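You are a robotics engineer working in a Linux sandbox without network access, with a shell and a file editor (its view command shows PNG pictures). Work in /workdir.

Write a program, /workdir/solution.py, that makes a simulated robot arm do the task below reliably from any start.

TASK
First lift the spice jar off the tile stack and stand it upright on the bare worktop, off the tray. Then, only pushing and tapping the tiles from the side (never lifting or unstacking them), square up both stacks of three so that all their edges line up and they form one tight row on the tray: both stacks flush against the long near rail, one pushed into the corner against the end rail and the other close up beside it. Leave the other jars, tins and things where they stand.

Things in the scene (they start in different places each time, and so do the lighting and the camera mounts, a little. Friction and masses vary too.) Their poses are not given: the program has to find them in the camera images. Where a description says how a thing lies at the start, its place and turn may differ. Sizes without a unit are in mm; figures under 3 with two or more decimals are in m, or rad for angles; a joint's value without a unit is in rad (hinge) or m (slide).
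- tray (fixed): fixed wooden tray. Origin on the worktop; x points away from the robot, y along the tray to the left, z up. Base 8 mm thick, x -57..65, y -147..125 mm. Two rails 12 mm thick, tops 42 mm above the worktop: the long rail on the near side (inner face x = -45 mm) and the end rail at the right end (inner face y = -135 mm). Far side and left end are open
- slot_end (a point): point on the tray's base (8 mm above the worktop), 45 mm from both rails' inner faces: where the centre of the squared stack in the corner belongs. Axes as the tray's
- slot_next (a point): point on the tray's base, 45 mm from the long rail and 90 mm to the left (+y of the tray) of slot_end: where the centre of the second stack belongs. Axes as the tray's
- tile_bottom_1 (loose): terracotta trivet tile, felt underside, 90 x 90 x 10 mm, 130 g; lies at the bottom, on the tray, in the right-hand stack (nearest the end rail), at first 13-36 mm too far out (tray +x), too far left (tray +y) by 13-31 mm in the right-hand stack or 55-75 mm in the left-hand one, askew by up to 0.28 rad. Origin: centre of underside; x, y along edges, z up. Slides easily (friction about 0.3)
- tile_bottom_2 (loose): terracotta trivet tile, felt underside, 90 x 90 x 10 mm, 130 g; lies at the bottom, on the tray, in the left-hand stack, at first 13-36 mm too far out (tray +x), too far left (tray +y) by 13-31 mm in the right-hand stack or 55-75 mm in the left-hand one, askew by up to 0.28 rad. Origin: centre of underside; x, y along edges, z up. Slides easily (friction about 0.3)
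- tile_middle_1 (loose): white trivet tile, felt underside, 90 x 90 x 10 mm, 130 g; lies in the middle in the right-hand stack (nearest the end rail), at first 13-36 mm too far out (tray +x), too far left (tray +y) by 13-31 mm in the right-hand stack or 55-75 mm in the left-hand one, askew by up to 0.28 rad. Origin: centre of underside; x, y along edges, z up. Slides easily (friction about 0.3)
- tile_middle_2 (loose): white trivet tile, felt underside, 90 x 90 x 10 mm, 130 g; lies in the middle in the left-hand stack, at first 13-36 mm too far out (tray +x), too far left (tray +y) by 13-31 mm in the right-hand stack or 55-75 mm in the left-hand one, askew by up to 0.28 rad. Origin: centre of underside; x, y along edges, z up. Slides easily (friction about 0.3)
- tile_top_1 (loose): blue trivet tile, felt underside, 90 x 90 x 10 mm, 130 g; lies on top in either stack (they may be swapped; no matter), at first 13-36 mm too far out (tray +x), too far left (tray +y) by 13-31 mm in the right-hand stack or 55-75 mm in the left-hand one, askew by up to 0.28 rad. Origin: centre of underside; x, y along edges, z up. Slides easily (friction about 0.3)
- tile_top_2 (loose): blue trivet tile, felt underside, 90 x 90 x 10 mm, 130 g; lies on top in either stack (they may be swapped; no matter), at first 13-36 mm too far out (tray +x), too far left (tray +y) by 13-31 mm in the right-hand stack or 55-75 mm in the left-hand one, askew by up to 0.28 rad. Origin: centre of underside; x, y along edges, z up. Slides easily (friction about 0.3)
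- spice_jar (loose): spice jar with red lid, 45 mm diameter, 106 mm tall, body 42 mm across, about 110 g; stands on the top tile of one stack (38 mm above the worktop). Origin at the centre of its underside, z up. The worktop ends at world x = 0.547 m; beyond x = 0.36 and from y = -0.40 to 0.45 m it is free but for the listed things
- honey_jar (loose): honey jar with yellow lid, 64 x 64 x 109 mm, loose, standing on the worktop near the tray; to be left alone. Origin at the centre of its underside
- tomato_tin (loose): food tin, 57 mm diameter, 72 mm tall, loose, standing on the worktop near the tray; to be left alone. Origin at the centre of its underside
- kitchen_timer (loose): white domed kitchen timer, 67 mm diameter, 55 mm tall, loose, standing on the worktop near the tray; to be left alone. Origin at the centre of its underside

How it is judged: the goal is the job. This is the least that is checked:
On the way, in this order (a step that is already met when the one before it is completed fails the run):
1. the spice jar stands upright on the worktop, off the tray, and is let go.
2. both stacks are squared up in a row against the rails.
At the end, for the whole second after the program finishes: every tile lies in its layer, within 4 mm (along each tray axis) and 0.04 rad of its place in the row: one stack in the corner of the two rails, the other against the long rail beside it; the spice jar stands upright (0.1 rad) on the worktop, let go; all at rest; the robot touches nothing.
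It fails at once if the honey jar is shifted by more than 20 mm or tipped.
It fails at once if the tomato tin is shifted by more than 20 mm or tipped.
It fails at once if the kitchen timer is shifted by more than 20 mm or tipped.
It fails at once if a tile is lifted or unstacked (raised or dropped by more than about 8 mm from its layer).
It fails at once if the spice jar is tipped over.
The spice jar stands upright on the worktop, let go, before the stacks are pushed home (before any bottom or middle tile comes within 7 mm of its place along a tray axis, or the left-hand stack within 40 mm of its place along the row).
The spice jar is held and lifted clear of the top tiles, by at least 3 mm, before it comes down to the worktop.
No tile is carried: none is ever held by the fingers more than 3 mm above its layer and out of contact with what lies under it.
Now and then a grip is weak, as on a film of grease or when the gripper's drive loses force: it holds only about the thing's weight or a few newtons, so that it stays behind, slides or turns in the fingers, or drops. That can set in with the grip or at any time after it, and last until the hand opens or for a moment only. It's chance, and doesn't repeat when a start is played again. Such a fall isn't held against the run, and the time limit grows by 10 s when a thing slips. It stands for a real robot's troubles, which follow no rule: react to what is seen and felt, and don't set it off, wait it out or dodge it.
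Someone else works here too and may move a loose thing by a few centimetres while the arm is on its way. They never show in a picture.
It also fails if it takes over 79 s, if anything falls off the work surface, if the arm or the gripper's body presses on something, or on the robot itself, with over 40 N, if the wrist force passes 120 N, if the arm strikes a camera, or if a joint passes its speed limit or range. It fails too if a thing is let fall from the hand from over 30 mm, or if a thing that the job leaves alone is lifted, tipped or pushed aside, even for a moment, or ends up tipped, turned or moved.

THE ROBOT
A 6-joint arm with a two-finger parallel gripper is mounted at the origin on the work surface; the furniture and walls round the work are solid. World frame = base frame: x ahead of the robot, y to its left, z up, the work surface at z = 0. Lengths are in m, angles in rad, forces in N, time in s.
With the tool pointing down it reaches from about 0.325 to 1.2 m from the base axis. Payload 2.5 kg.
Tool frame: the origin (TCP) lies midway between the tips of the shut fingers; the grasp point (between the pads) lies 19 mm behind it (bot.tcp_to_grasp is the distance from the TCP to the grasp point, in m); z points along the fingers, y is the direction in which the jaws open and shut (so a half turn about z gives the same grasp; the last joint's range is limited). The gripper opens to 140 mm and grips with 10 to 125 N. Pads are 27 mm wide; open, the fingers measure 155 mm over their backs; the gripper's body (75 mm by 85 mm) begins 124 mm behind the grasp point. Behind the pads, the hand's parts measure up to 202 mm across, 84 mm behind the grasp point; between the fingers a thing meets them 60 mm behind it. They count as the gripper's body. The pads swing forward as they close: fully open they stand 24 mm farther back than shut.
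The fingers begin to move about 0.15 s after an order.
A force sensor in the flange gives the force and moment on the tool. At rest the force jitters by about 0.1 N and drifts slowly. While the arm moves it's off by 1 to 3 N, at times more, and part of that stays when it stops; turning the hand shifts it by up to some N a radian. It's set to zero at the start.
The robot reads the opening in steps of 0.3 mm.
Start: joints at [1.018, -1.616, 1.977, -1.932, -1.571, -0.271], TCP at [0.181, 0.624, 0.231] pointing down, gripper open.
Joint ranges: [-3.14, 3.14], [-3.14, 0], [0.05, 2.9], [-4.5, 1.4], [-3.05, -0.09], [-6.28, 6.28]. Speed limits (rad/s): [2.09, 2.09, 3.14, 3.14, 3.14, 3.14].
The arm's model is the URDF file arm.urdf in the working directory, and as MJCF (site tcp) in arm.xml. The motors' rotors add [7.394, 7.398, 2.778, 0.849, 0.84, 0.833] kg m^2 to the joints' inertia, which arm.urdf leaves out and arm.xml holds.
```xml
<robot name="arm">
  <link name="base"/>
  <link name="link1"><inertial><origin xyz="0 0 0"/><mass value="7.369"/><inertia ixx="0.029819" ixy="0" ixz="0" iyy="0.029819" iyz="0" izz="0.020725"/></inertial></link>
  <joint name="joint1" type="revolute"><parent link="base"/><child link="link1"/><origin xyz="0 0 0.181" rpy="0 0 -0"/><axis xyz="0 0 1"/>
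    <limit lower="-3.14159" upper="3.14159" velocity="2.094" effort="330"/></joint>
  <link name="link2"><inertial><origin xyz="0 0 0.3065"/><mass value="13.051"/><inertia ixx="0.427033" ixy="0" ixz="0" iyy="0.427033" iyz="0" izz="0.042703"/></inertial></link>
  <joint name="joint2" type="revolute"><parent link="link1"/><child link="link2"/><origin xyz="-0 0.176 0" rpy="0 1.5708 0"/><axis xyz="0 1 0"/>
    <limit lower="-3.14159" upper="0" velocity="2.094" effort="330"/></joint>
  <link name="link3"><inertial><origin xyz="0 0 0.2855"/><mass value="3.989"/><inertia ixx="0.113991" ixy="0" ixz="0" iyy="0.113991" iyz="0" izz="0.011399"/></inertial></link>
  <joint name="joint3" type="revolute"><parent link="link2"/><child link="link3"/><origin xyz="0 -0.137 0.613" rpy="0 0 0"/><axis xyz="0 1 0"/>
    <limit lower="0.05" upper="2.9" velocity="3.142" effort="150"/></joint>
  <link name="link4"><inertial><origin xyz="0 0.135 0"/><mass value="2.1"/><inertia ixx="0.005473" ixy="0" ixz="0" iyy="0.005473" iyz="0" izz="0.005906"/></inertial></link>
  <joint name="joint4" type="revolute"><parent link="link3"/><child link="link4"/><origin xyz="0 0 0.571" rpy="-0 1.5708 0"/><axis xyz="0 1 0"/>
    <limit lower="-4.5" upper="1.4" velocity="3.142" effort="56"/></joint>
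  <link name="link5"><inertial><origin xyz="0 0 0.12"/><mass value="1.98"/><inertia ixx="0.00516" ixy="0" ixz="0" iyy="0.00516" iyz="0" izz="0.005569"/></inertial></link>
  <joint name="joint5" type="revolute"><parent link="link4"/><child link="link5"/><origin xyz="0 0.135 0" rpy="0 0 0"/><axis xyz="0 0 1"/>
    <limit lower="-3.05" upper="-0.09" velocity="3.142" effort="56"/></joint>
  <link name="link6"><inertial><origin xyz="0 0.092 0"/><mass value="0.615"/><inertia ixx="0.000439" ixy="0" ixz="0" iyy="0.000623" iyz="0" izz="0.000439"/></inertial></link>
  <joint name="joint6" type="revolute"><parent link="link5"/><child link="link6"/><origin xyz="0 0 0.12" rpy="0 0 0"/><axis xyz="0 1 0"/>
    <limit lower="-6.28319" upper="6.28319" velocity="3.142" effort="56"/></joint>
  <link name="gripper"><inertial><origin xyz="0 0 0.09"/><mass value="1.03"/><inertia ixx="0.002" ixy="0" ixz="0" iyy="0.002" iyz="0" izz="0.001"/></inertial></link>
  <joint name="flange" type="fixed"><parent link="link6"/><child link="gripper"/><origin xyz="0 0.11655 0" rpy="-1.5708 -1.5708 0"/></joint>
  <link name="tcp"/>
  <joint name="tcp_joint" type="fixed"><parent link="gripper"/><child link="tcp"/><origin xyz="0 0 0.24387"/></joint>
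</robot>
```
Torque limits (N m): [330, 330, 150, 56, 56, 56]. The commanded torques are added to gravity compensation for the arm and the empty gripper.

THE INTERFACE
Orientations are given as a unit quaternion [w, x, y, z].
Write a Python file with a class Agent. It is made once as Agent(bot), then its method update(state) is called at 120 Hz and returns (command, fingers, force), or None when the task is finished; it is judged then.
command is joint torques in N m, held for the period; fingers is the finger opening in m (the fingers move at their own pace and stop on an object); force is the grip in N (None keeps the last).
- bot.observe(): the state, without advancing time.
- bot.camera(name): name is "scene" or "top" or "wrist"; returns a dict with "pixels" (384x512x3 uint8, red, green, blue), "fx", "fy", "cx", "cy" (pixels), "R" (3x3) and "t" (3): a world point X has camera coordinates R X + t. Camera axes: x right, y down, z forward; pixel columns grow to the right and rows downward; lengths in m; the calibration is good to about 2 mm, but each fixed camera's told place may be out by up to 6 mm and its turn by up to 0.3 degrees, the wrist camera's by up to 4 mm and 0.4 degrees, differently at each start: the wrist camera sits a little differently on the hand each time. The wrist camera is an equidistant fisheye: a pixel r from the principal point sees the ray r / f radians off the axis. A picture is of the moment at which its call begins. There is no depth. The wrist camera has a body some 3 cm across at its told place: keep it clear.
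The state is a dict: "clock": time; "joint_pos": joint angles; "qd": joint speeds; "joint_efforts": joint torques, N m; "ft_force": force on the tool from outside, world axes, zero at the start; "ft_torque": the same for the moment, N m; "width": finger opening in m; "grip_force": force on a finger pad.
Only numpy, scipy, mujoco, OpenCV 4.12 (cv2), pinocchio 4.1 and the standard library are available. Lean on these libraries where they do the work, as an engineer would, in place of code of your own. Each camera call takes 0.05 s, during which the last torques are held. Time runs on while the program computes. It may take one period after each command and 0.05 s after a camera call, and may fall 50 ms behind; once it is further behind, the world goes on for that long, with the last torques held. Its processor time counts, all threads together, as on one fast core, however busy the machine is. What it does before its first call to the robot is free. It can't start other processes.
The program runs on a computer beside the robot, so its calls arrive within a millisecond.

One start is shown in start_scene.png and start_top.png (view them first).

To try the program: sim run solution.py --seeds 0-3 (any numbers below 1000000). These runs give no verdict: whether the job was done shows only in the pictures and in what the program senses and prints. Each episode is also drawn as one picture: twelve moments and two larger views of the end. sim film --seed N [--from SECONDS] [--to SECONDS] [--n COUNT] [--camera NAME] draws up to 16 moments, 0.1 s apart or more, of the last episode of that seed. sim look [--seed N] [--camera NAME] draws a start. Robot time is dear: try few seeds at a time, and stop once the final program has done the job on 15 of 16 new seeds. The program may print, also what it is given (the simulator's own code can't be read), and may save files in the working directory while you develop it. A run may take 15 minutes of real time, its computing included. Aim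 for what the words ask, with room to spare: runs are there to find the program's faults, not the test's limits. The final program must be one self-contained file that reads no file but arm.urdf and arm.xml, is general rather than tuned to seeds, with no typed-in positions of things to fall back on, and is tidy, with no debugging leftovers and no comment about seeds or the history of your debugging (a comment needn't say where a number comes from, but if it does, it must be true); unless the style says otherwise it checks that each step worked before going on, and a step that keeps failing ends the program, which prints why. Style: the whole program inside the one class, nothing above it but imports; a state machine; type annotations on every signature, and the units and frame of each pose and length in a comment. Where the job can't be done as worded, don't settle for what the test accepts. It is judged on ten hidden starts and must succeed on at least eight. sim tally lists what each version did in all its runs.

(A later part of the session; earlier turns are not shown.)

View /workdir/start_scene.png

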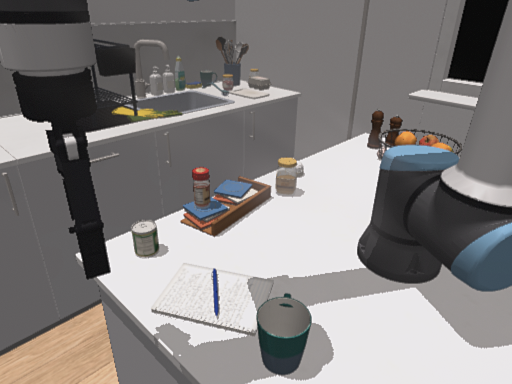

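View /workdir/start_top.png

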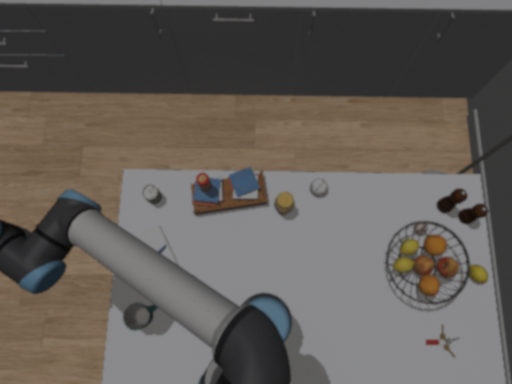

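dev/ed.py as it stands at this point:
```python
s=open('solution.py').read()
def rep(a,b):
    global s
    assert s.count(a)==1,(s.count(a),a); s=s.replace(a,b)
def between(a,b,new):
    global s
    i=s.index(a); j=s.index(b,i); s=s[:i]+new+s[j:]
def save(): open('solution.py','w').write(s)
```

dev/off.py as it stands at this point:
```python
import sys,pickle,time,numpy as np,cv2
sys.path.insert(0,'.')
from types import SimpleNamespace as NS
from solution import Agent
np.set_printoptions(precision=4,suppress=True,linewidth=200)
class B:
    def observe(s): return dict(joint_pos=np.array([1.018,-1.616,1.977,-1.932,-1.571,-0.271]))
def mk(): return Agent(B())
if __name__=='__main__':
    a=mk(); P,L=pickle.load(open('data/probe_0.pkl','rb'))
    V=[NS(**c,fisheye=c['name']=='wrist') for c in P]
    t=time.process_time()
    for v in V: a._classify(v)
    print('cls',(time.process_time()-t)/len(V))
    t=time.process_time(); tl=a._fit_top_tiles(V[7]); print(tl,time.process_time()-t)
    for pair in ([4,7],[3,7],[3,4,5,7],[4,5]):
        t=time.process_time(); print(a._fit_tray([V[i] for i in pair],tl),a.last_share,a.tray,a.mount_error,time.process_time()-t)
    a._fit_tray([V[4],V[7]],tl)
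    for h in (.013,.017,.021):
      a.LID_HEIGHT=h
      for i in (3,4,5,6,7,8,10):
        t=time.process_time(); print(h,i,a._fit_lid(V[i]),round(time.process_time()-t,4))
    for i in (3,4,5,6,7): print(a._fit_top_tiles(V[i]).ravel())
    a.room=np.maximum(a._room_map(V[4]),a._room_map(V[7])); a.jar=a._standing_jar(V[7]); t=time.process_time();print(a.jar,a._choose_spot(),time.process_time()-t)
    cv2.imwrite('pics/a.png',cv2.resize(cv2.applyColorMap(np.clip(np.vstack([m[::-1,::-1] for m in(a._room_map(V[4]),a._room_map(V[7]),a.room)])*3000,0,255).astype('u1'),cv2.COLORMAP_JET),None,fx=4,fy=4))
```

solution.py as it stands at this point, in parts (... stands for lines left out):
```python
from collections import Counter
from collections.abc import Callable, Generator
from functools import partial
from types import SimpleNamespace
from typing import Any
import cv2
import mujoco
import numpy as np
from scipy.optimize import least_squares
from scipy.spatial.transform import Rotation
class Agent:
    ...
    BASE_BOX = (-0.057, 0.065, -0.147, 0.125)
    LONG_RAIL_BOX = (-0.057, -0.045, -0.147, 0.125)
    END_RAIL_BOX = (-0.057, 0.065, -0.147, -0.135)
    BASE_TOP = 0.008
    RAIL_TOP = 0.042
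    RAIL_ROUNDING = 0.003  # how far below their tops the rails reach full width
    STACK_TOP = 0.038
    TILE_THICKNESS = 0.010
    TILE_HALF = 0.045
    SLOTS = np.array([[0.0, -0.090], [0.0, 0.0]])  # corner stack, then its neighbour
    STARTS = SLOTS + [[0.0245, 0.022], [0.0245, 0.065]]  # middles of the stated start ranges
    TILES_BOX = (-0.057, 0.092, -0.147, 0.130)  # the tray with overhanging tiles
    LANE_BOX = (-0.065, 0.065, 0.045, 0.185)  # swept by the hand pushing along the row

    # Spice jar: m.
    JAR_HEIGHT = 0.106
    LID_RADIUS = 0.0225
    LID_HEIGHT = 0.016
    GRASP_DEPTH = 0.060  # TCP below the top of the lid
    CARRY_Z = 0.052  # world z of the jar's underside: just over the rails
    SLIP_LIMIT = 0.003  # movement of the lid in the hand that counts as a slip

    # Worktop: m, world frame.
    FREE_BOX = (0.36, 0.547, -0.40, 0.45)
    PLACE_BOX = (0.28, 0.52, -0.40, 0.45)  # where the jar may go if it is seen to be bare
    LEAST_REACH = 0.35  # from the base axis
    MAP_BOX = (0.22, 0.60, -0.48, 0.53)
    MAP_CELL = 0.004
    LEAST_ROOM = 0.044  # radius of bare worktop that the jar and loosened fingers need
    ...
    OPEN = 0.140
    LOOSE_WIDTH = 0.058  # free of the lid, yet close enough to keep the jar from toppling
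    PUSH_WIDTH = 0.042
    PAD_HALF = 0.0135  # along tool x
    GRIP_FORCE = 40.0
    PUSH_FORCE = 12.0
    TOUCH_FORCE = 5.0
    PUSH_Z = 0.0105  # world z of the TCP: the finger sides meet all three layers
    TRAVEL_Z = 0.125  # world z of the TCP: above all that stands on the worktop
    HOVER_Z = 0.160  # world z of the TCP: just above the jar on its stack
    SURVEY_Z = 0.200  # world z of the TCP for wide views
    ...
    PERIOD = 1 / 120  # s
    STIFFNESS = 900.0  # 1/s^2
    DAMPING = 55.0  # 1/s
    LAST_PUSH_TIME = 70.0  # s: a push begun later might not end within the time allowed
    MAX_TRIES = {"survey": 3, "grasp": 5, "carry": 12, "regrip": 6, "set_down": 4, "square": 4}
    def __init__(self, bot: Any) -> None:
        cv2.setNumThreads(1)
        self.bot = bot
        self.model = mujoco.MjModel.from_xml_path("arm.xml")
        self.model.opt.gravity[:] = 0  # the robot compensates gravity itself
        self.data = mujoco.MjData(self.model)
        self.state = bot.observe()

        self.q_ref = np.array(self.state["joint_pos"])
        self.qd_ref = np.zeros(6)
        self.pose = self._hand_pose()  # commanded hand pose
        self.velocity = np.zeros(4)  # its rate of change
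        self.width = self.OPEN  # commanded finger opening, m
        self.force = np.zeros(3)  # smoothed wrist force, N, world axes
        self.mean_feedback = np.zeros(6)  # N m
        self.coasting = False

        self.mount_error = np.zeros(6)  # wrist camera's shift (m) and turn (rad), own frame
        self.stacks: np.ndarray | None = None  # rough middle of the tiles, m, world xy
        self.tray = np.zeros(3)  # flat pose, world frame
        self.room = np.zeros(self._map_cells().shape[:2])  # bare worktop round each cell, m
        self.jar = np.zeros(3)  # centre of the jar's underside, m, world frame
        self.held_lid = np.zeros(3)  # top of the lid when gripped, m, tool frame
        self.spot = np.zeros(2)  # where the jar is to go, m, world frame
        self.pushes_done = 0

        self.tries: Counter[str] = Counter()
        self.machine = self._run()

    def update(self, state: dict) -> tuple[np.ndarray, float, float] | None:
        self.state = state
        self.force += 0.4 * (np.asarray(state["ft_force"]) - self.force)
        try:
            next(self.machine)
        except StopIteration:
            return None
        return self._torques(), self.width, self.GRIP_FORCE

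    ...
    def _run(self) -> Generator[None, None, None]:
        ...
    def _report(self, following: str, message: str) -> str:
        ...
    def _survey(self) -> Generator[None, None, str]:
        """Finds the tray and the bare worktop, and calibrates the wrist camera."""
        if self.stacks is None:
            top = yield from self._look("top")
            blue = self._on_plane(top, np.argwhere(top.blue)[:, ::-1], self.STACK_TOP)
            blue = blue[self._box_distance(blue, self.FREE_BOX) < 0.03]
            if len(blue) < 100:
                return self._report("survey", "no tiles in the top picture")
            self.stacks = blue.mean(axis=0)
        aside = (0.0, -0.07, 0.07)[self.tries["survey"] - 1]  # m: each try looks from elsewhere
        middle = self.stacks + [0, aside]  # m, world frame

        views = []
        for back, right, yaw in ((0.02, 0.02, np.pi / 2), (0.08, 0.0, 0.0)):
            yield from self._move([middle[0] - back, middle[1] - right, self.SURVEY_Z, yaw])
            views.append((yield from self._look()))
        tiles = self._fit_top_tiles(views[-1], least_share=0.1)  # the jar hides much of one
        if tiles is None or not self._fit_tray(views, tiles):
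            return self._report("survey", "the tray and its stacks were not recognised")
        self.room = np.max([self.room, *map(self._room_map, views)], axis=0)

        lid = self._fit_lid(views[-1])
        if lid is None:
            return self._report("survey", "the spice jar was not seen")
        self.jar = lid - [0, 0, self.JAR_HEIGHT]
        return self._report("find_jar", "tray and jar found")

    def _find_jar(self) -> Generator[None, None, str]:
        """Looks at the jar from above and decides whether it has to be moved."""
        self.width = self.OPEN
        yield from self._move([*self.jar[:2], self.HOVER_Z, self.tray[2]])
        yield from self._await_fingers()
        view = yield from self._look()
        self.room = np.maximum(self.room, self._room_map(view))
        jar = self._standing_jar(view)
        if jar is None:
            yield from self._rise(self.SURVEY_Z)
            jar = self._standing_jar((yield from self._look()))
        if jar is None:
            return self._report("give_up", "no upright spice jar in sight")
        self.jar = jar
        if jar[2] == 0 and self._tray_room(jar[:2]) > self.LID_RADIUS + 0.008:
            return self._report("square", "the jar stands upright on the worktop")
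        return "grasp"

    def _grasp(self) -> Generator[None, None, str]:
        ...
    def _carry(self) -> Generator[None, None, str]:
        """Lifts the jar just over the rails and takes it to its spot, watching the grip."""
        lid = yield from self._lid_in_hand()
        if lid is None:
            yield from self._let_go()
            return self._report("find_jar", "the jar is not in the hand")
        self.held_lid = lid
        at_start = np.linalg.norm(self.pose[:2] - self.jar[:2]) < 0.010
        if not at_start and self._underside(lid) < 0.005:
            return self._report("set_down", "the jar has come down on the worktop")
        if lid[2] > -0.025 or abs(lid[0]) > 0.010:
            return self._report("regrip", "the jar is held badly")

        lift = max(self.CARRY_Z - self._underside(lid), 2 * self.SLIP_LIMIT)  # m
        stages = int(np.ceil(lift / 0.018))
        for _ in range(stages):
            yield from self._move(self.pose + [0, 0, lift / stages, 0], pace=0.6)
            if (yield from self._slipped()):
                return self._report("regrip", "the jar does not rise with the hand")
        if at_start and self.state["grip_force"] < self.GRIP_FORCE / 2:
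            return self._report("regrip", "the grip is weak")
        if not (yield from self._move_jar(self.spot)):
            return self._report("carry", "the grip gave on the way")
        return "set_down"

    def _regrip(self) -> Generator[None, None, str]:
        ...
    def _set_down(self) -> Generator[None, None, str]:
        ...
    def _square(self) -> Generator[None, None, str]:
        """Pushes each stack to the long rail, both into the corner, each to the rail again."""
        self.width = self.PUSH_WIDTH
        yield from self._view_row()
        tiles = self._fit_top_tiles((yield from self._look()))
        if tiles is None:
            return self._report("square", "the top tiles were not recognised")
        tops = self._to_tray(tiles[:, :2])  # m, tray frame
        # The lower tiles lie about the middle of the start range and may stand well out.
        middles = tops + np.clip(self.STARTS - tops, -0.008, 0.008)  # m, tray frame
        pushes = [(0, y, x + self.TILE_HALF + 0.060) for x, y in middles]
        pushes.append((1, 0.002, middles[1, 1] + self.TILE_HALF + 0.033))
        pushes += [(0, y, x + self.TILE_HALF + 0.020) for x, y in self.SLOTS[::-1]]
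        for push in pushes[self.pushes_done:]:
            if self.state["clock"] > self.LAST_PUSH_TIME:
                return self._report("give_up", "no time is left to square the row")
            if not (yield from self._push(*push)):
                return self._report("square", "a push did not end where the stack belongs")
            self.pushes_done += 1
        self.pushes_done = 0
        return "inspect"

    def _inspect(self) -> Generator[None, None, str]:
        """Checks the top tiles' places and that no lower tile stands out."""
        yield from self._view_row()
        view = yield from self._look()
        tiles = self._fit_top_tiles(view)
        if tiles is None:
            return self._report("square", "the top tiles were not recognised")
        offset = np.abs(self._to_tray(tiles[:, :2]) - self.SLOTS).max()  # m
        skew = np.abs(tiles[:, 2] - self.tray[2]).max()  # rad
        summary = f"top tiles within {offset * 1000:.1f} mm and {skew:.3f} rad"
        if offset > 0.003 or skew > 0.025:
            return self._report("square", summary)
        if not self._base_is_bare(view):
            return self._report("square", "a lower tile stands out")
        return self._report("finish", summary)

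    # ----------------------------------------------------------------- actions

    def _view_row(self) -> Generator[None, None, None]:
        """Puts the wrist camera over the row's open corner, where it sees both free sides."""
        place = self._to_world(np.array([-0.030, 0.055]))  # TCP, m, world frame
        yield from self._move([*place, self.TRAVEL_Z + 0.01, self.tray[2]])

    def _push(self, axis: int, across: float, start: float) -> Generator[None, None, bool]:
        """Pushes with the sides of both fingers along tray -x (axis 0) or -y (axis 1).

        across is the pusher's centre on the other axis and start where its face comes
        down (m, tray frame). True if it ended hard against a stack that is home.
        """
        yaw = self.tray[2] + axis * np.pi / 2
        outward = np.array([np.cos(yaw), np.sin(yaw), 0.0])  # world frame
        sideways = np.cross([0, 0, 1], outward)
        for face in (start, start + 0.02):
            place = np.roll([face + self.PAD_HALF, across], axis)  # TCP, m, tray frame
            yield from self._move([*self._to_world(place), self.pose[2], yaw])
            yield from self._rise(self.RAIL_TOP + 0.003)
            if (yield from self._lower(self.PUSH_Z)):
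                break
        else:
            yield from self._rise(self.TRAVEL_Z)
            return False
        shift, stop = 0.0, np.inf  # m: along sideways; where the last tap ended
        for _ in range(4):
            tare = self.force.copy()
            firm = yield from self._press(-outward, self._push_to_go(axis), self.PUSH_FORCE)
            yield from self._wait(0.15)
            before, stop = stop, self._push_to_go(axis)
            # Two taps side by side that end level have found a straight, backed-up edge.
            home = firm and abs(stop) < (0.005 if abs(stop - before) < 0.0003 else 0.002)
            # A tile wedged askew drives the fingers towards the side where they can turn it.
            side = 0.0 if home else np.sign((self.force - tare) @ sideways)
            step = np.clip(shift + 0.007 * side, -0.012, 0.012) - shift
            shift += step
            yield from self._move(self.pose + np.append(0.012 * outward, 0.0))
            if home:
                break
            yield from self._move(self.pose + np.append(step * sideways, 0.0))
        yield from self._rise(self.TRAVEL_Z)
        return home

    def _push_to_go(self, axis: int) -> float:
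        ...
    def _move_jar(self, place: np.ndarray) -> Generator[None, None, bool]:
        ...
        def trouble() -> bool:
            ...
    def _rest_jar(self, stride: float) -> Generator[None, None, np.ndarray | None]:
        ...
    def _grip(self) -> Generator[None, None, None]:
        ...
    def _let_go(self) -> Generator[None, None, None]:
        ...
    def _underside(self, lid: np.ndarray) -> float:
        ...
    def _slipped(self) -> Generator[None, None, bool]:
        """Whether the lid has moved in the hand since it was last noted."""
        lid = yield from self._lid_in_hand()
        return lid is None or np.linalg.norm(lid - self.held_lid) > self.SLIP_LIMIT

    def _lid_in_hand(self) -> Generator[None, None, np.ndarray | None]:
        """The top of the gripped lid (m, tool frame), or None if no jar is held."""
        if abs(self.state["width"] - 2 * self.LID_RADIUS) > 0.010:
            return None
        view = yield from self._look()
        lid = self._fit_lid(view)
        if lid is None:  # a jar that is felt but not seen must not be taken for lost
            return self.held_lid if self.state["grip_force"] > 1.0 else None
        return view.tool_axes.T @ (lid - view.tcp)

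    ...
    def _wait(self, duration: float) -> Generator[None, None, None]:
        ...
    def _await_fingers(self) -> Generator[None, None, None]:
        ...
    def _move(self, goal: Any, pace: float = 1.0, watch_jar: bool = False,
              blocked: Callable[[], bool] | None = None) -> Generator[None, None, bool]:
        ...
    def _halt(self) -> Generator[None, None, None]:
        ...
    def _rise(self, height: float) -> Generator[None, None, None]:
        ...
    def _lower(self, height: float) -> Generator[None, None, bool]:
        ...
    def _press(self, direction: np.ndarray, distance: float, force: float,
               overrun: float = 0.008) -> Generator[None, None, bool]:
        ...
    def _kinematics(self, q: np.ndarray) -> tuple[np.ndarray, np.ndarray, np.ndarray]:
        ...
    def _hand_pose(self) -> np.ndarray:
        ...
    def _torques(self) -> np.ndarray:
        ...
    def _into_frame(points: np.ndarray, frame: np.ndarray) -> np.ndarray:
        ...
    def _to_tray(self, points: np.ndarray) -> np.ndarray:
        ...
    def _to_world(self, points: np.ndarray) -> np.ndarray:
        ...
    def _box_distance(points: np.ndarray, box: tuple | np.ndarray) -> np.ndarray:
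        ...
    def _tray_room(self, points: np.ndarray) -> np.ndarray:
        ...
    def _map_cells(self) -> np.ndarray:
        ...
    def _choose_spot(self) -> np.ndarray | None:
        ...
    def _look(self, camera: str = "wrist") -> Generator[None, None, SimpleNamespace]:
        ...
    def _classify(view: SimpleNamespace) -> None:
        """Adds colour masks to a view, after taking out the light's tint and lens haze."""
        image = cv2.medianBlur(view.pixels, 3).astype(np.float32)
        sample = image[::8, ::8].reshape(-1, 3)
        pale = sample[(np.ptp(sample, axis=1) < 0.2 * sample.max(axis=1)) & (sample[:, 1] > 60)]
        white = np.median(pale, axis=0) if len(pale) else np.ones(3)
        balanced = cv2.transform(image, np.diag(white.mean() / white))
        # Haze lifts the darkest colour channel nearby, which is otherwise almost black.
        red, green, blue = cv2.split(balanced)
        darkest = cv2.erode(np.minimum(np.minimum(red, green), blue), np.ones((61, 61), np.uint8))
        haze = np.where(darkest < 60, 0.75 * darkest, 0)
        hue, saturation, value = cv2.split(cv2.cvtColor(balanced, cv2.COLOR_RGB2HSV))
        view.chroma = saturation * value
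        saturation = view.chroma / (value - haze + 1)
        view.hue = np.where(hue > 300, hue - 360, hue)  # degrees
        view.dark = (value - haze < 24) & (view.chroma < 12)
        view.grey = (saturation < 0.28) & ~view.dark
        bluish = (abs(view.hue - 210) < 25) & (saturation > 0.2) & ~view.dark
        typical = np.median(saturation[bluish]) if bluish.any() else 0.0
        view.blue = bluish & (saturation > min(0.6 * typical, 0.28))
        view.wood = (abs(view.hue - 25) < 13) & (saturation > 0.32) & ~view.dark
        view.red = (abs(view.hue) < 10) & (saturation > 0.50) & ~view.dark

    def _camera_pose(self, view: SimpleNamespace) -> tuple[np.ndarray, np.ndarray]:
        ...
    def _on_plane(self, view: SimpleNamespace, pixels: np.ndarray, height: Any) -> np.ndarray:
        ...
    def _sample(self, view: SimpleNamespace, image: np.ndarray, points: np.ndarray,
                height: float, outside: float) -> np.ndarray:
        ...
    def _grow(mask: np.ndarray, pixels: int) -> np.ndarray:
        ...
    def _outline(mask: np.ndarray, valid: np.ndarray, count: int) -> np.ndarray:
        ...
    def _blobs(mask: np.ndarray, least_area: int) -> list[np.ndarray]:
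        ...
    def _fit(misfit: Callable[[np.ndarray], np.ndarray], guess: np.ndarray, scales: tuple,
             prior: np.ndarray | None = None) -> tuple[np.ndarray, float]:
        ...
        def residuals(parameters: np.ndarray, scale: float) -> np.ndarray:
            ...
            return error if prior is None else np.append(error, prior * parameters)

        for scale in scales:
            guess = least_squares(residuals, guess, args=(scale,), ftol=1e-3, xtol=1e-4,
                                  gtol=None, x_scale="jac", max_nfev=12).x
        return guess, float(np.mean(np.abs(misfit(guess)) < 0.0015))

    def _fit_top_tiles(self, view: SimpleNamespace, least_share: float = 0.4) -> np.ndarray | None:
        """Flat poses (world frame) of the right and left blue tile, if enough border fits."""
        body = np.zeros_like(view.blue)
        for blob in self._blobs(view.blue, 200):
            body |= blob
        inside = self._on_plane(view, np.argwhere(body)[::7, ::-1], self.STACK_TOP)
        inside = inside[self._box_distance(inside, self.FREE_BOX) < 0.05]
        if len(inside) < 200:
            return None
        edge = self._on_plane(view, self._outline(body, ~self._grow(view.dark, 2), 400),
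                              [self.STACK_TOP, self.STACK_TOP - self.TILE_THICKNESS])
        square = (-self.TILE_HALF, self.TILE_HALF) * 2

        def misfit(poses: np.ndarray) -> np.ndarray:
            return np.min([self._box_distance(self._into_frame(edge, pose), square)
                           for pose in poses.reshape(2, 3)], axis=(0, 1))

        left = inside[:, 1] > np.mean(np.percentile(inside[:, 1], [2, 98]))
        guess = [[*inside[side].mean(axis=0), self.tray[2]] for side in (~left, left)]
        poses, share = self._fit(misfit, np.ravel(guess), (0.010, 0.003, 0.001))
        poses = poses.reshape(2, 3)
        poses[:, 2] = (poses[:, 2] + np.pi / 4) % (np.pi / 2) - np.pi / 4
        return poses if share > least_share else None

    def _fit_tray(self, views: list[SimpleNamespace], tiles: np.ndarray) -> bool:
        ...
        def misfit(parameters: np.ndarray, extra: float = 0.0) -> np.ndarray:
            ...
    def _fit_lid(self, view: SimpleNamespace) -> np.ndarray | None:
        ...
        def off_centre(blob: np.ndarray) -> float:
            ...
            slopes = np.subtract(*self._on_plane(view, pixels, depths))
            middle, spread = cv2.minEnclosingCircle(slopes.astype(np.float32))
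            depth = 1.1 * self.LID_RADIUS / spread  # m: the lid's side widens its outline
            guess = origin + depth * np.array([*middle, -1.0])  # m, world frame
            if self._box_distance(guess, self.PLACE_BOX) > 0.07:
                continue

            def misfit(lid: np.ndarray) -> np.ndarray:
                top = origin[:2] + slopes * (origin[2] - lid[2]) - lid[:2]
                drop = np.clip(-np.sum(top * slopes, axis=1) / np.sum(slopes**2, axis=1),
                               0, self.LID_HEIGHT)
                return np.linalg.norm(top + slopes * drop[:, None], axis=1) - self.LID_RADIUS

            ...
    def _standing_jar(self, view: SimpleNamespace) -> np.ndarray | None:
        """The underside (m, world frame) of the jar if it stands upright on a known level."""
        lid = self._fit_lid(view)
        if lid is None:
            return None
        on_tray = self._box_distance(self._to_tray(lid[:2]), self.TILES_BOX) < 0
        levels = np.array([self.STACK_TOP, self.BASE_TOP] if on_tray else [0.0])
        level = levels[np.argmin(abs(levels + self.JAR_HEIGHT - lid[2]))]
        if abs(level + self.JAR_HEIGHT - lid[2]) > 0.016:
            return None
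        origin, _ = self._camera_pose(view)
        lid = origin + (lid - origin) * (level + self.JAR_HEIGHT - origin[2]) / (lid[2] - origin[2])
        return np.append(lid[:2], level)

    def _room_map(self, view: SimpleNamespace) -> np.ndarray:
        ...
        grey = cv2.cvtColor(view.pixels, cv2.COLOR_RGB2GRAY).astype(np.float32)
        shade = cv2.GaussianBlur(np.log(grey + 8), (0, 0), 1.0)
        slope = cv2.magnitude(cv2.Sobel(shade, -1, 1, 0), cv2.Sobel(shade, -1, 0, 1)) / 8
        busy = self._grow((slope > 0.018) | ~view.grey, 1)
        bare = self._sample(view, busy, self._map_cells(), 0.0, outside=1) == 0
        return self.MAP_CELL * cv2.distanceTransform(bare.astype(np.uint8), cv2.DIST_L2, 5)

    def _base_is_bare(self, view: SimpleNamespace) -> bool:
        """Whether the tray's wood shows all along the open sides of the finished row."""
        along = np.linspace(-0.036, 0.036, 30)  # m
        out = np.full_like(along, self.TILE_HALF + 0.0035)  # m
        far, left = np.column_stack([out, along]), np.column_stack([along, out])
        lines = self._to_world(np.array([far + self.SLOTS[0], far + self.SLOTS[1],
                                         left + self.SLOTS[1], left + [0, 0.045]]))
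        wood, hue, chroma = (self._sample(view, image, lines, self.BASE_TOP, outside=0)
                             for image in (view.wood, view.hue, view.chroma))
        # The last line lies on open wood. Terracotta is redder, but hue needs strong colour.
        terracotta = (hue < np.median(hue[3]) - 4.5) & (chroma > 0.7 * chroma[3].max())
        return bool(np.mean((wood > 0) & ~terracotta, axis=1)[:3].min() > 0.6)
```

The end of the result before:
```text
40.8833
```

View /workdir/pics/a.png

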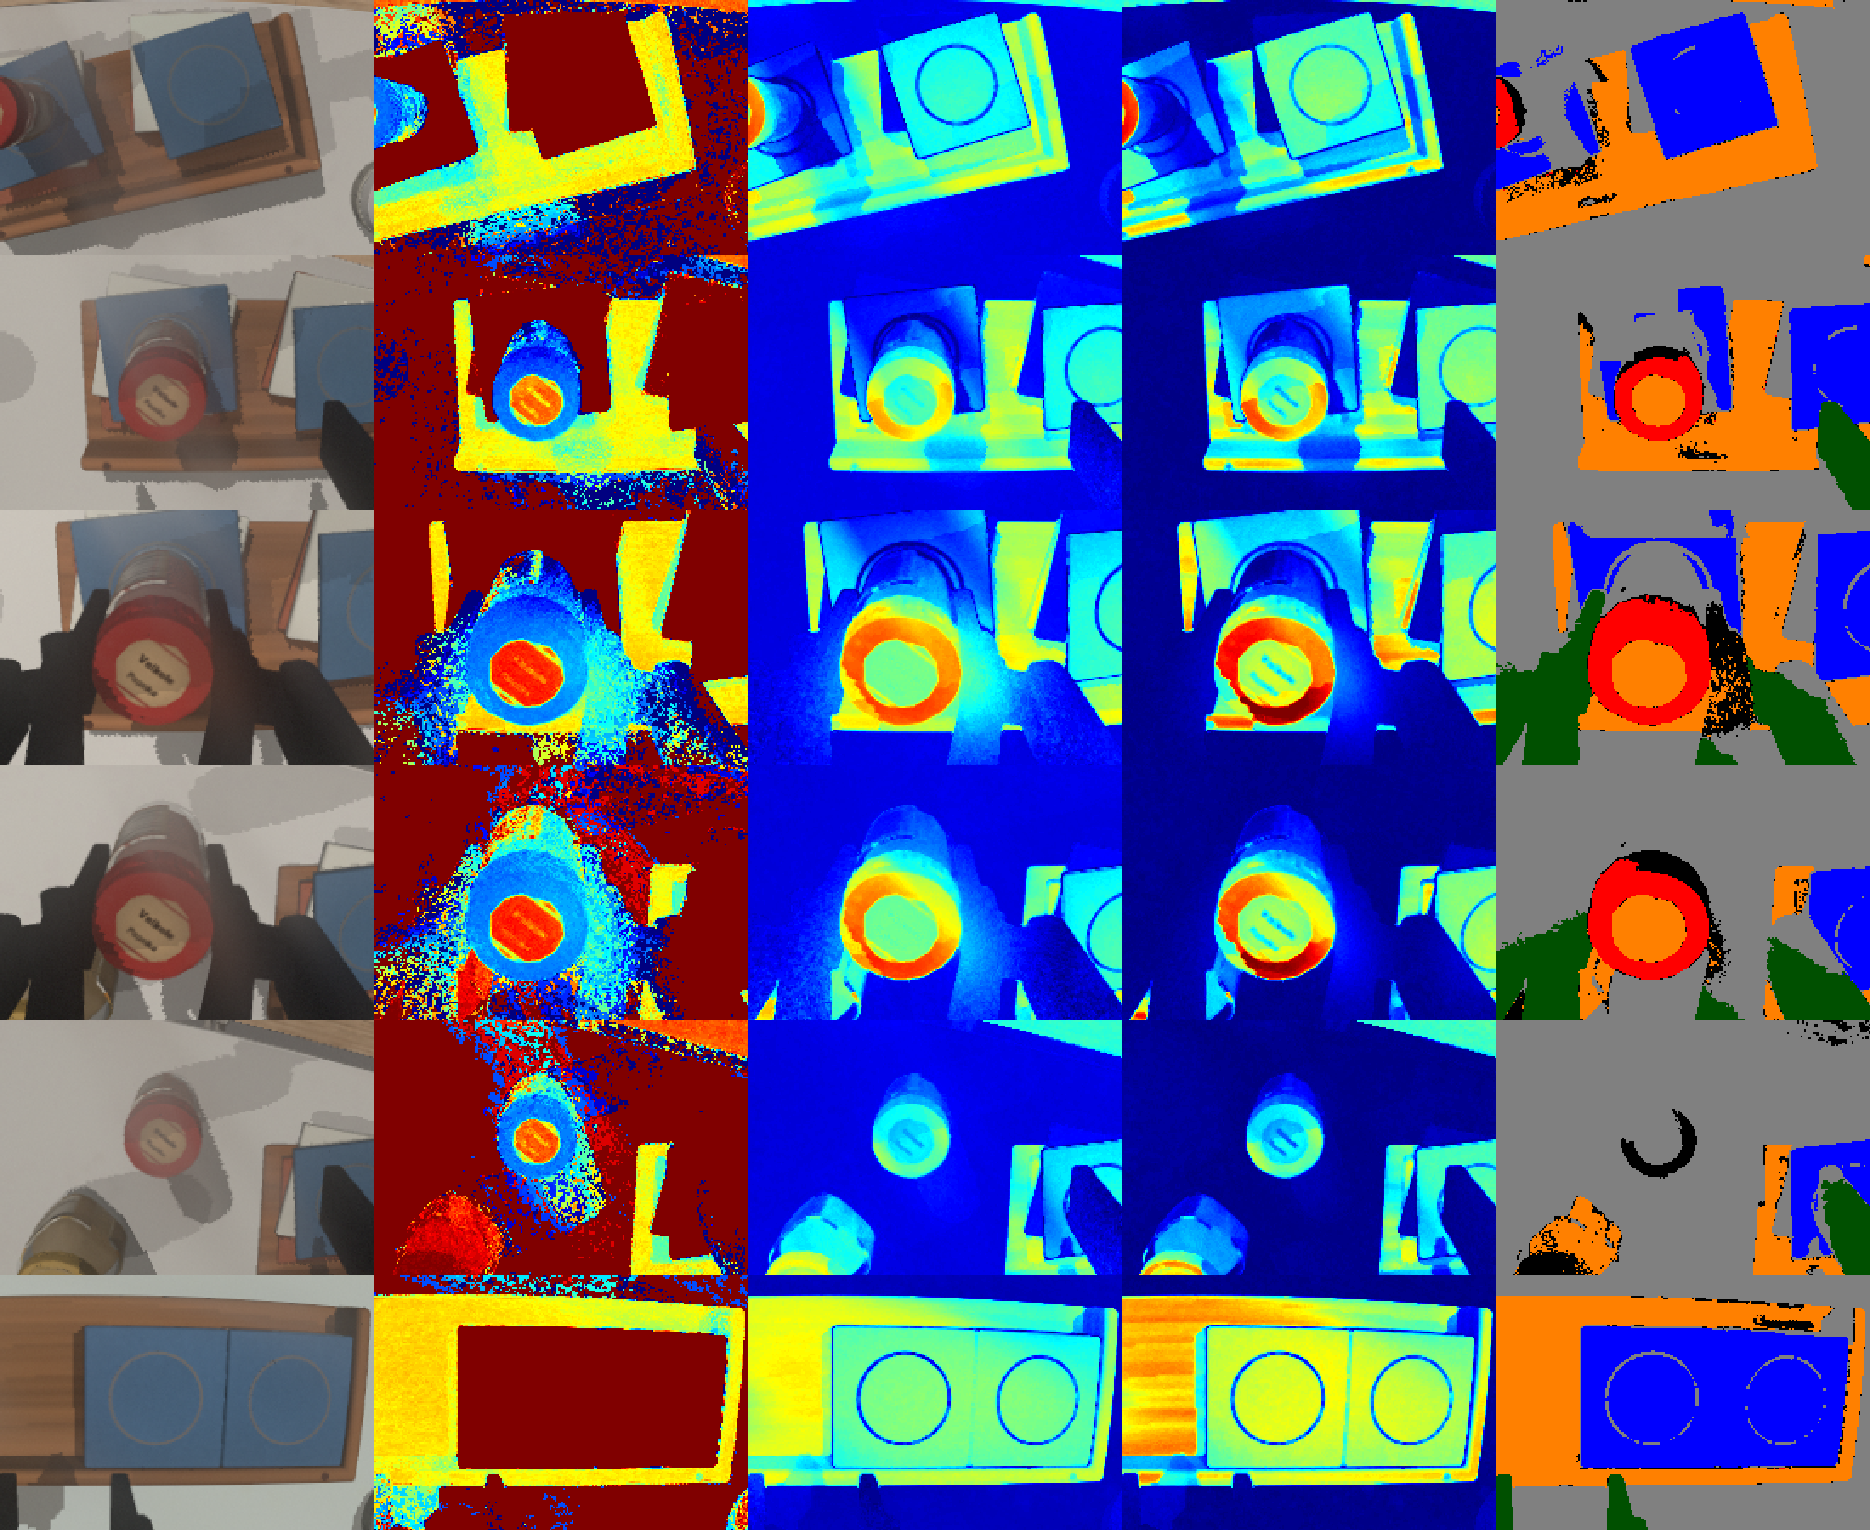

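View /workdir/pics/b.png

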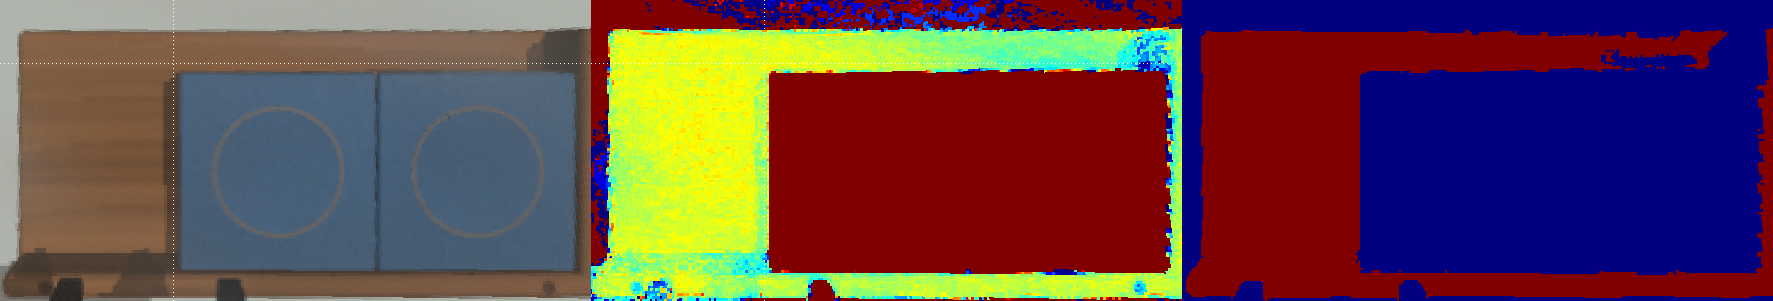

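```bash
cd /workdir; cp solution.py dev/before.py; python - <<'E'
import sys; sys.path.insert(0,'dev')
import ed
from ed import *
rep('''        view.red = (abs(view.hue) < 10) & (saturation > 0.50) & ~view.dark
''','''        # No shadow is as red as the lid, so here even the thickest haze can be taken out.
        view.red = (abs(view.hue) < 10) & (view.chroma > np.maximum(0.5 * (value - 0.75 * darkest), 15))
'''.replace("        view.red = (abs(view.hue) < 10) & (view.chroma > np.maximum(0.5 * (value - 0.75 * darkest), 15))","        vivid = view.chroma > np.maximum(0.5 * (value - 0.75 * darkest), 15)\n        view.red = (abs(view.hue) < 10) & vivid"))
rep('''        view.hue = np.where''','''        view.pale = view.chroma < 0.08 * value
        view.hue = np.where''')
between("            def misfit(lid: np.ndarray)","        return None\n\n    def _standing",'''            def misfit(lid: np.ndarray, lenient: bool = False) -> np.ndarray:
                """Distance (m) of each ray from the lid's outline; if lenient, from its side."""
                top = origin[:2] + slopes * (origin[2] - lid[2]) - lid[:2]
                drop = np.clip(-np.sum(top * slopes, axis=1) / np.sum(slopes**2, axis=1),
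                               0, self.LID_HEIGHT)
                outer = np.linalg.norm(top + slopes * drop[:, None], axis=1) - self.LID_RADIUS
                inner = np.linalg.norm(top, axis=1) - self.LID_RADIUS
                return np.clip(0, outer, inner) if lenient else outer

            # In haze the red may fade out anywhere on the lid's shaded side.
            lid, share = self._fit(partial(misfit, lenient=True), guess, (0.003, 0.001))
            lid, _ = self._fit(misfit, lid, (0.0004,))
            if share > 0.6 and -0.025 < lid[2] - self.JAR_HEIGHT < self.CARRY_Z + 0.04:
                return lid
''')
rep('''        return lid is None or np.linalg.norm(lid - self.held_lid) > self.SLIP_LIMIT
''','''        if lid is None:
            return True
        # The camera knows the lid's bearing far better than its range.
        now, before = (point - self.eye for point in (lid, self.held_lid))
        shift = np.linalg.norm(np.cross(now / np.linalg.norm(now), before))  # m, across the ray
        return shift > self.SLIP_LIMIT
''')
rep("SLIP_LIMIT = 0.003  # movement of the lid in the hand that counts as a slip","SLIP_LIMIT = 0.0016  # the held lid's shift across the line of sight that counts as a slip")
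rep("self._underside(lid), 2 * self.SLIP_LIMIT)  # m","self._underside(lid), 0.007)  # m: enough to show a slip")
rep('''        lid = self._fit_lid(view)
        if lid is None:  # a jar''','''        self.eye = view.tool_axes.T @ (self._camera_pose(view)[0] - view.tcp)
        lid = self._fit_lid(view)
        if lid is None:  # a jar''')
rep('''        self.stacks: np''','''        self.eye = np.zeros(3)  # wrist camera's place, m, tool frame
        self.stacks: np''')
rep('''        if jar is None:
            yield from self._rise(self.SURVEY_Z)
            jar = self._standing_jar((yield from self._look()))
''','''        for aside in (-0.10, 0.10):  # m, world y: for a wider view through another part of the lens
            if jar is None:
                yield from self._move([self.jar[0], self.jar[1] + aside, *self.pose[2:]])
                jar = self._standing_jar((yield from self._look()))
''')
rep('''        yield from self._view_row()
        tiles = self._fit_top_tiles((yield from self._look()))
''','''        view = yield from self._view_row(self.ROW_VIEWS[(self.tries["square"] - 1) % 2])
        tiles = self._fit_top_tiles(view, least_share=0.25)
''')
between("    def _inspect","    def _push(",'''    def _inspect(self) -> Generator[None, None, str]:
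        """Checks the top tiles' places and that no lower tile stands out.

        A smear on the lens can feign a fault, so one counts only if seen from both viewpoints.
        """
        for viewpoint in self.ROW_VIEWS:
            view = yield from self._view_row(viewpoint)
            tiles = self._fit_top_tiles(view, least_share=0.4)
            if tiles is None:
                finding = "the top tiles were not recognised"
                continue
            offset = np.abs(self._to_tray(tiles[:, :2]) - self.SLOTS).max()  # m
            skew = np.abs(tiles[:, 2] - self.tray[2]).max()  # rad
            finding = f"top tiles within {offset * 1000:.1f} mm and {skew:.3f} rad"
            if self._tile_stands_out(view):
                finding += ", but a tile stands out"
            elif offset < 0.003 and skew < 0.025:
                return self._report("finish", finding)
        return self._report("square", finding)

    # ----------------------------------------------------------------- actions

    def _view_row(self, viewpoint: np.ndarray) -> Generator[None, None, SimpleNamespace]:
        """Takes a wrist picture of the stacks with the TCP over a flat pose (tray frame)."""
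        yield from self._move([*self._to_world(viewpoint[:2]), self.TRAVEL_Z + 0.01,
                               self.tray[2] + viewpoint[2]])
        return (yield from self._look())

''')
rep("least_share: float = 0.4)","least_share: float)")
rep('''    LANE_BOX =''','''    # Flat TCP poses that put the wrist camera over the row's open corner.
    ROW_VIEWS = np.array([[-0.030, 0.055, 0.0], [0.014, 0.143, -0.55]])
    LANE_BOX =''')
ed.s=ed.s.replace('''    # Flat TCP poses that put the wrist camera over the row's open corner.
    ROW_VIEWS = np.array([[-0.030, 0.055, 0.0], [0.014, 0.143, -0.55]])
    LANE_BOX = (-0.065, 0.065, 0.045, 0.185)  # swept by the hand pushing along the row
''','''    LANE_BOX = (-0.065, 0.065, 0.045, 0.185)  # swept by the hand pushing along the row
    # Flat TCP poses that put the wrist camera over the row's open corner.
    ROW_VIEWS = np.array([[-0.030, 0.055, 0.0], [0.014, 0.143, -0.55]])
''')
rep('''    def _base_is_bare(self, view: SimpleNamespace) -> bool:
        """Whether the tray's wood shows all along the open sides of the finished row."""''','''    def _tile_stands_out(self, view: SimpleNamespace) -> bool:
        """Whether a tile's colour shows on the tray just outside the finished row."""''')
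ed.s=ed.s[:ed.s.index("        wood, hue, chroma = (self._sample")]+'''        glazed, hue, chroma = (self._sample(view, image, lines, self.BASE_TOP, outside=0)
                               for image in (view.pale | view.blue, view.hue, view.chroma))
        # The last line lies on open wood. Terracotta is redder, but hue needs strong colour.
        terracotta = (hue < np.median(hue[3]) - 4.5) & (chroma > 0.7 * chroma[3].max())
        return bool(np.mean((glazed > 0) | terracotta, axis=1)[:3].max() > 0.4)
'''
save()
t=open('dev/tail.py').read().replace("_base_is_bare","_tile_stands_out").replace("'  bare'","'  standsout'"); open('dev/tail.py','w').write(t)
E
cat > dev/smudge.py <<'E'
import sys,glob; sys.path.insert(0,'dev')
from off import *
rng=np.random.default_rng(1); yy,xx=np.mgrid[:384,:512]
def deg(v,al):
    v=NS(**v); im=v.pixels.astype('f'); v.pixels=np.clip((1-al)*im+al*cv2.GaussianBlur(im,(0,0),30)+rng.normal(size=im.shape)*.7*(np.max(al)>0),0,255).astype('u1'); Agent._classify(v); return v
def blob(c): return (rng.uniform(.45,.65)*np.exp(-((xx-c[0])**2+(yy-c[1])**2)/2/rng.uniform(50,90)**2))[...,None]
for f in sorted(glob.glob('data/run*')):
    D=pickle.load(open(f,'rb')); a=mk(); a.tray=D['tray']; a.mount_error=D['me']; real=f[9:-4] in('436_-52','426_-23','438_25','435_19')
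    V=D['V'][3:]; V=[v for v in V if v['fisheye']]
    hand=[v for v in V if v['tcp'][2]<.12][1:]; hover=[v for v in V if abs(v['tcp'][2]-.16)<.002]; print(f,'REAL SMUDGE' if real else '')
    for k in range(1 if real else 3):
        al=0 if k==0 else blob(np.array([256,225])+rng.normal(size=2)*25)
        L=[]
        for v in hand:
            v=deg(v,al); l=a._fit_lid(v); eye=v.tool_axes.T@(a._camera_pose(v)[0]-v.tcp)
            L.append([np.nan]*3 if l is None else v.tool_axes.T@(l-v.tcp))
        L=np.array(L).reshape(-1,3); s=''
        if len(L):
            u=L-eye; sh=np.linalg.norm(np.cross(u/np.linalg.norm(u,axis=1,keepdims=True),u[0]),axis=1)
            s='z %.1f..%.1f shift %.2f none %d/%d'%(np.nanmin(L[:,2])*1e3,np.nanmax(L[:,2])*1e3,np.nanmax(sh)*1e3,np.isnan(sh).sum(),len(L))
        print('  ',k,s,'hover',*[(lambda v:(a._standing_jar(v),(lambda l:l is not None and round(float(l[2]),3))(a._fit_lid(v))))(deg(v,al)) for v in hover[:1]+hover[-1:]])
E
OMP_NUM_THREADS=1 python dev/smudge.py 2>&1 | sed 's/array//g'; awk 'length>100' solution.py
```

```text
data/run_421_192.pkl 
   0 z -61.4..-43.4 shift 7.61 none 0/23 hover (([0.466 , 0.1276, 0.038 ]), 0.146) (([ 0.4757, -0.0318,  0.    ]), 0.102)
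   1 z -60.3..-41.1 shift 7.60 none 0/23 hover (([0.4667, 0.1285, 0.038 ]), 0.135) (([ 0.4759, -0.0316,  0.    ]), 0.099)
   2 z -61.0..-41.7 shift 7.72 none 0/23 hover (([0.4663, 0.1282, 0.038 ]), 0.14) (([ 0.4759, -0.0317,  0.    ]), 0.1)
data/run_424_-43.pkl 
   0 z -60.2..-59.7 shift 0.28 none 0/15 hover (([ 0.4612, -0.1004,  0.038 ]), 0.15) (([ 0.4751, -0.2527,  0.    ]), 0.1)
   1 z -58.7..-52.6 shift 0.88 none 0/15 hover (([ 0.4611, -0.0997,  0.038 ]), 0.144) (None, 0.088)
   2 z -59.5..-58.3 shift 0.38 none 0/15 hover (([ 0.4612, -0.1003,  0.038 ]), 0.149) (([ 0.4748, -0.2525,  0.    ]), 0.096)
data/run_426_-23.pkl REAL SMUDGE
   0 z -67.0..-60.7 shift 3.18 none 0/22 hover (([0.4539, 0.0278, 0.038 ]), 0.147) (([ 0.4521, -0.2598,  0.    ]), 0.104)
data/run_435_19.pkl REAL SMUDGE
   0  hover
data/run_436_-52.pkl REAL SMUDGE
   0 z -60.5..-54.5 shift 0.90 none 0/19 hover (([0.4569, 0.0144, 0.038 ]), 0.135) (([0.4875, 0.1645, 0.    ]), 0.094)
data/run_437_127.pkl 
   0 z -70.5..-55.7 shift 4.93 none 0/47 hover (([0.444 , 0.0507, 0.038 ]), 0.145) (([0.3831, 0.3565, 0.    ]), 0.103)
   1 z -69.8..-54.9 shift 4.82 none 0/47 hover (([0.444 , 0.0508, 0.038 ]), 0.143) (([0.383 , 0.3565, 0.    ]), 0.1)
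   2 z -69.2..-55.0 shift 4.95 none 0/47 hover (([0.444 , 0.0509, 0.038 ]), 0.143) (([0.3834, 0.3565, 0.    ]), 0.098)
data/run_438_25.pkl REAL SMUDGE
   0 z -61.0..-59.1 shift 0.33 none 0/15 hover (([ 0.4939, -0.0323,  0.038 ]), 0.142) (([ 0.4923, -0.1877,  0.    ]), 0.097)
data/run_439_82.pkl 
   0  hover (([0.4693, 0.1347, 0.038 ]), 0.143) (([0.4693, 0.1348, 0.038 ]), 0.142)
   1  hover (([0.4693, 0.1348, 0.038 ]), 0.141) (([0.4692, 0.1347, 0.038 ]), 0.14)
   2  hover (([0.4695, 0.1349, 0.038 ]), 0.141) (([0.4692, 0.1349, 0.038 ]), 0.142)
data/run_443_12.pkl 
   0 z -59.1..-41.0 shift 6.32 none 0/20 hover (([ 0.4433, -0.0584,  0.038 ]), 0.146) (([ 0.4445, -0.2286,  0.    ]), 0.102)
   1 z -57.4..-40.3 shift 6.33 none 0/20 hover (([ 0.4434, -0.058 ,  0.038 ]), 0.143) (([ 0.4444, -0.2285,  0.    ]), 0.101)
   2 z -55.7..-39.4 shift 6.35 none 0/20 hover (([ 0.4434, -0.0581,  0.038 ]), 0.143) (([ 0.4446, -0.2284,  0.    ]), 0.098)
data/run_448_109.pkl 
   0 z -62.3..-9.5 shift 17.49 none 0/17 hover (([0.4797, 0.1758, 0.038 ]), 0.144) (([ 0.4794, -0.0858,  0.    ]), 0.103)
   1 z -61.6..3.5 shift 17.11 none 0/17 hover (([0.4785, 0.17  , 0.038 ]), 0.146) (([ 0.4795, -0.086 ,  0.    ]), 0.098)
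   2 z -62.1..-7.7 shift 17.53 none 0/17 hover (([0.48  , 0.1753, 0.038 ]), 0.14) (([ 0.4797, -0.0858,  0.    ]), 0.099)
data/run_448_110.pkl 
   0 z -63.4..-58.2 shift 0.25 none 0/26 hover (([0.4792, 0.1758, 0.038 ]), 0.145) (([ 0.483, -0.132,  0.   ]), 0.101)
   1 z -62.9..-57.6 shift 0.24 none 0/26 hover (([0.4789, 0.1755, 0.038 ]), 0.141) (([ 0.4826, -0.1318,  0.    ]), 0.096)
   2 z -63.1..-57.4 shift 0.20 none 0/26 hover (([0.4795, 0.1755, 0.038 ]), 0.144) (([ 0.483 , -0.1321,  0.    ]), 0.099)
data/run_458_0.pkl 
   0 z -62.3..-37.6 shift 8.64 none 0/29 hover (([0.4993, 0.0693, 0.038 ]), 0.144) (([ 0.4755, -0.2394,  0.    ]), 0.104)
   1 z -62.4..-37.5 shift 8.64 none 0/29 hover (([0.4993, 0.0694, 0.038 ]), 0.143) (([ 0.4754, -0.2393,  0.    ]), 0.103)
   2 z -62.7..-38.0 shift 9.67 none 0/29 hover (([0.4992, 0.0693, 0.038 ]), 0.143) (([ 0.4754, -0.2394,  0.    ]), 0.103)
```

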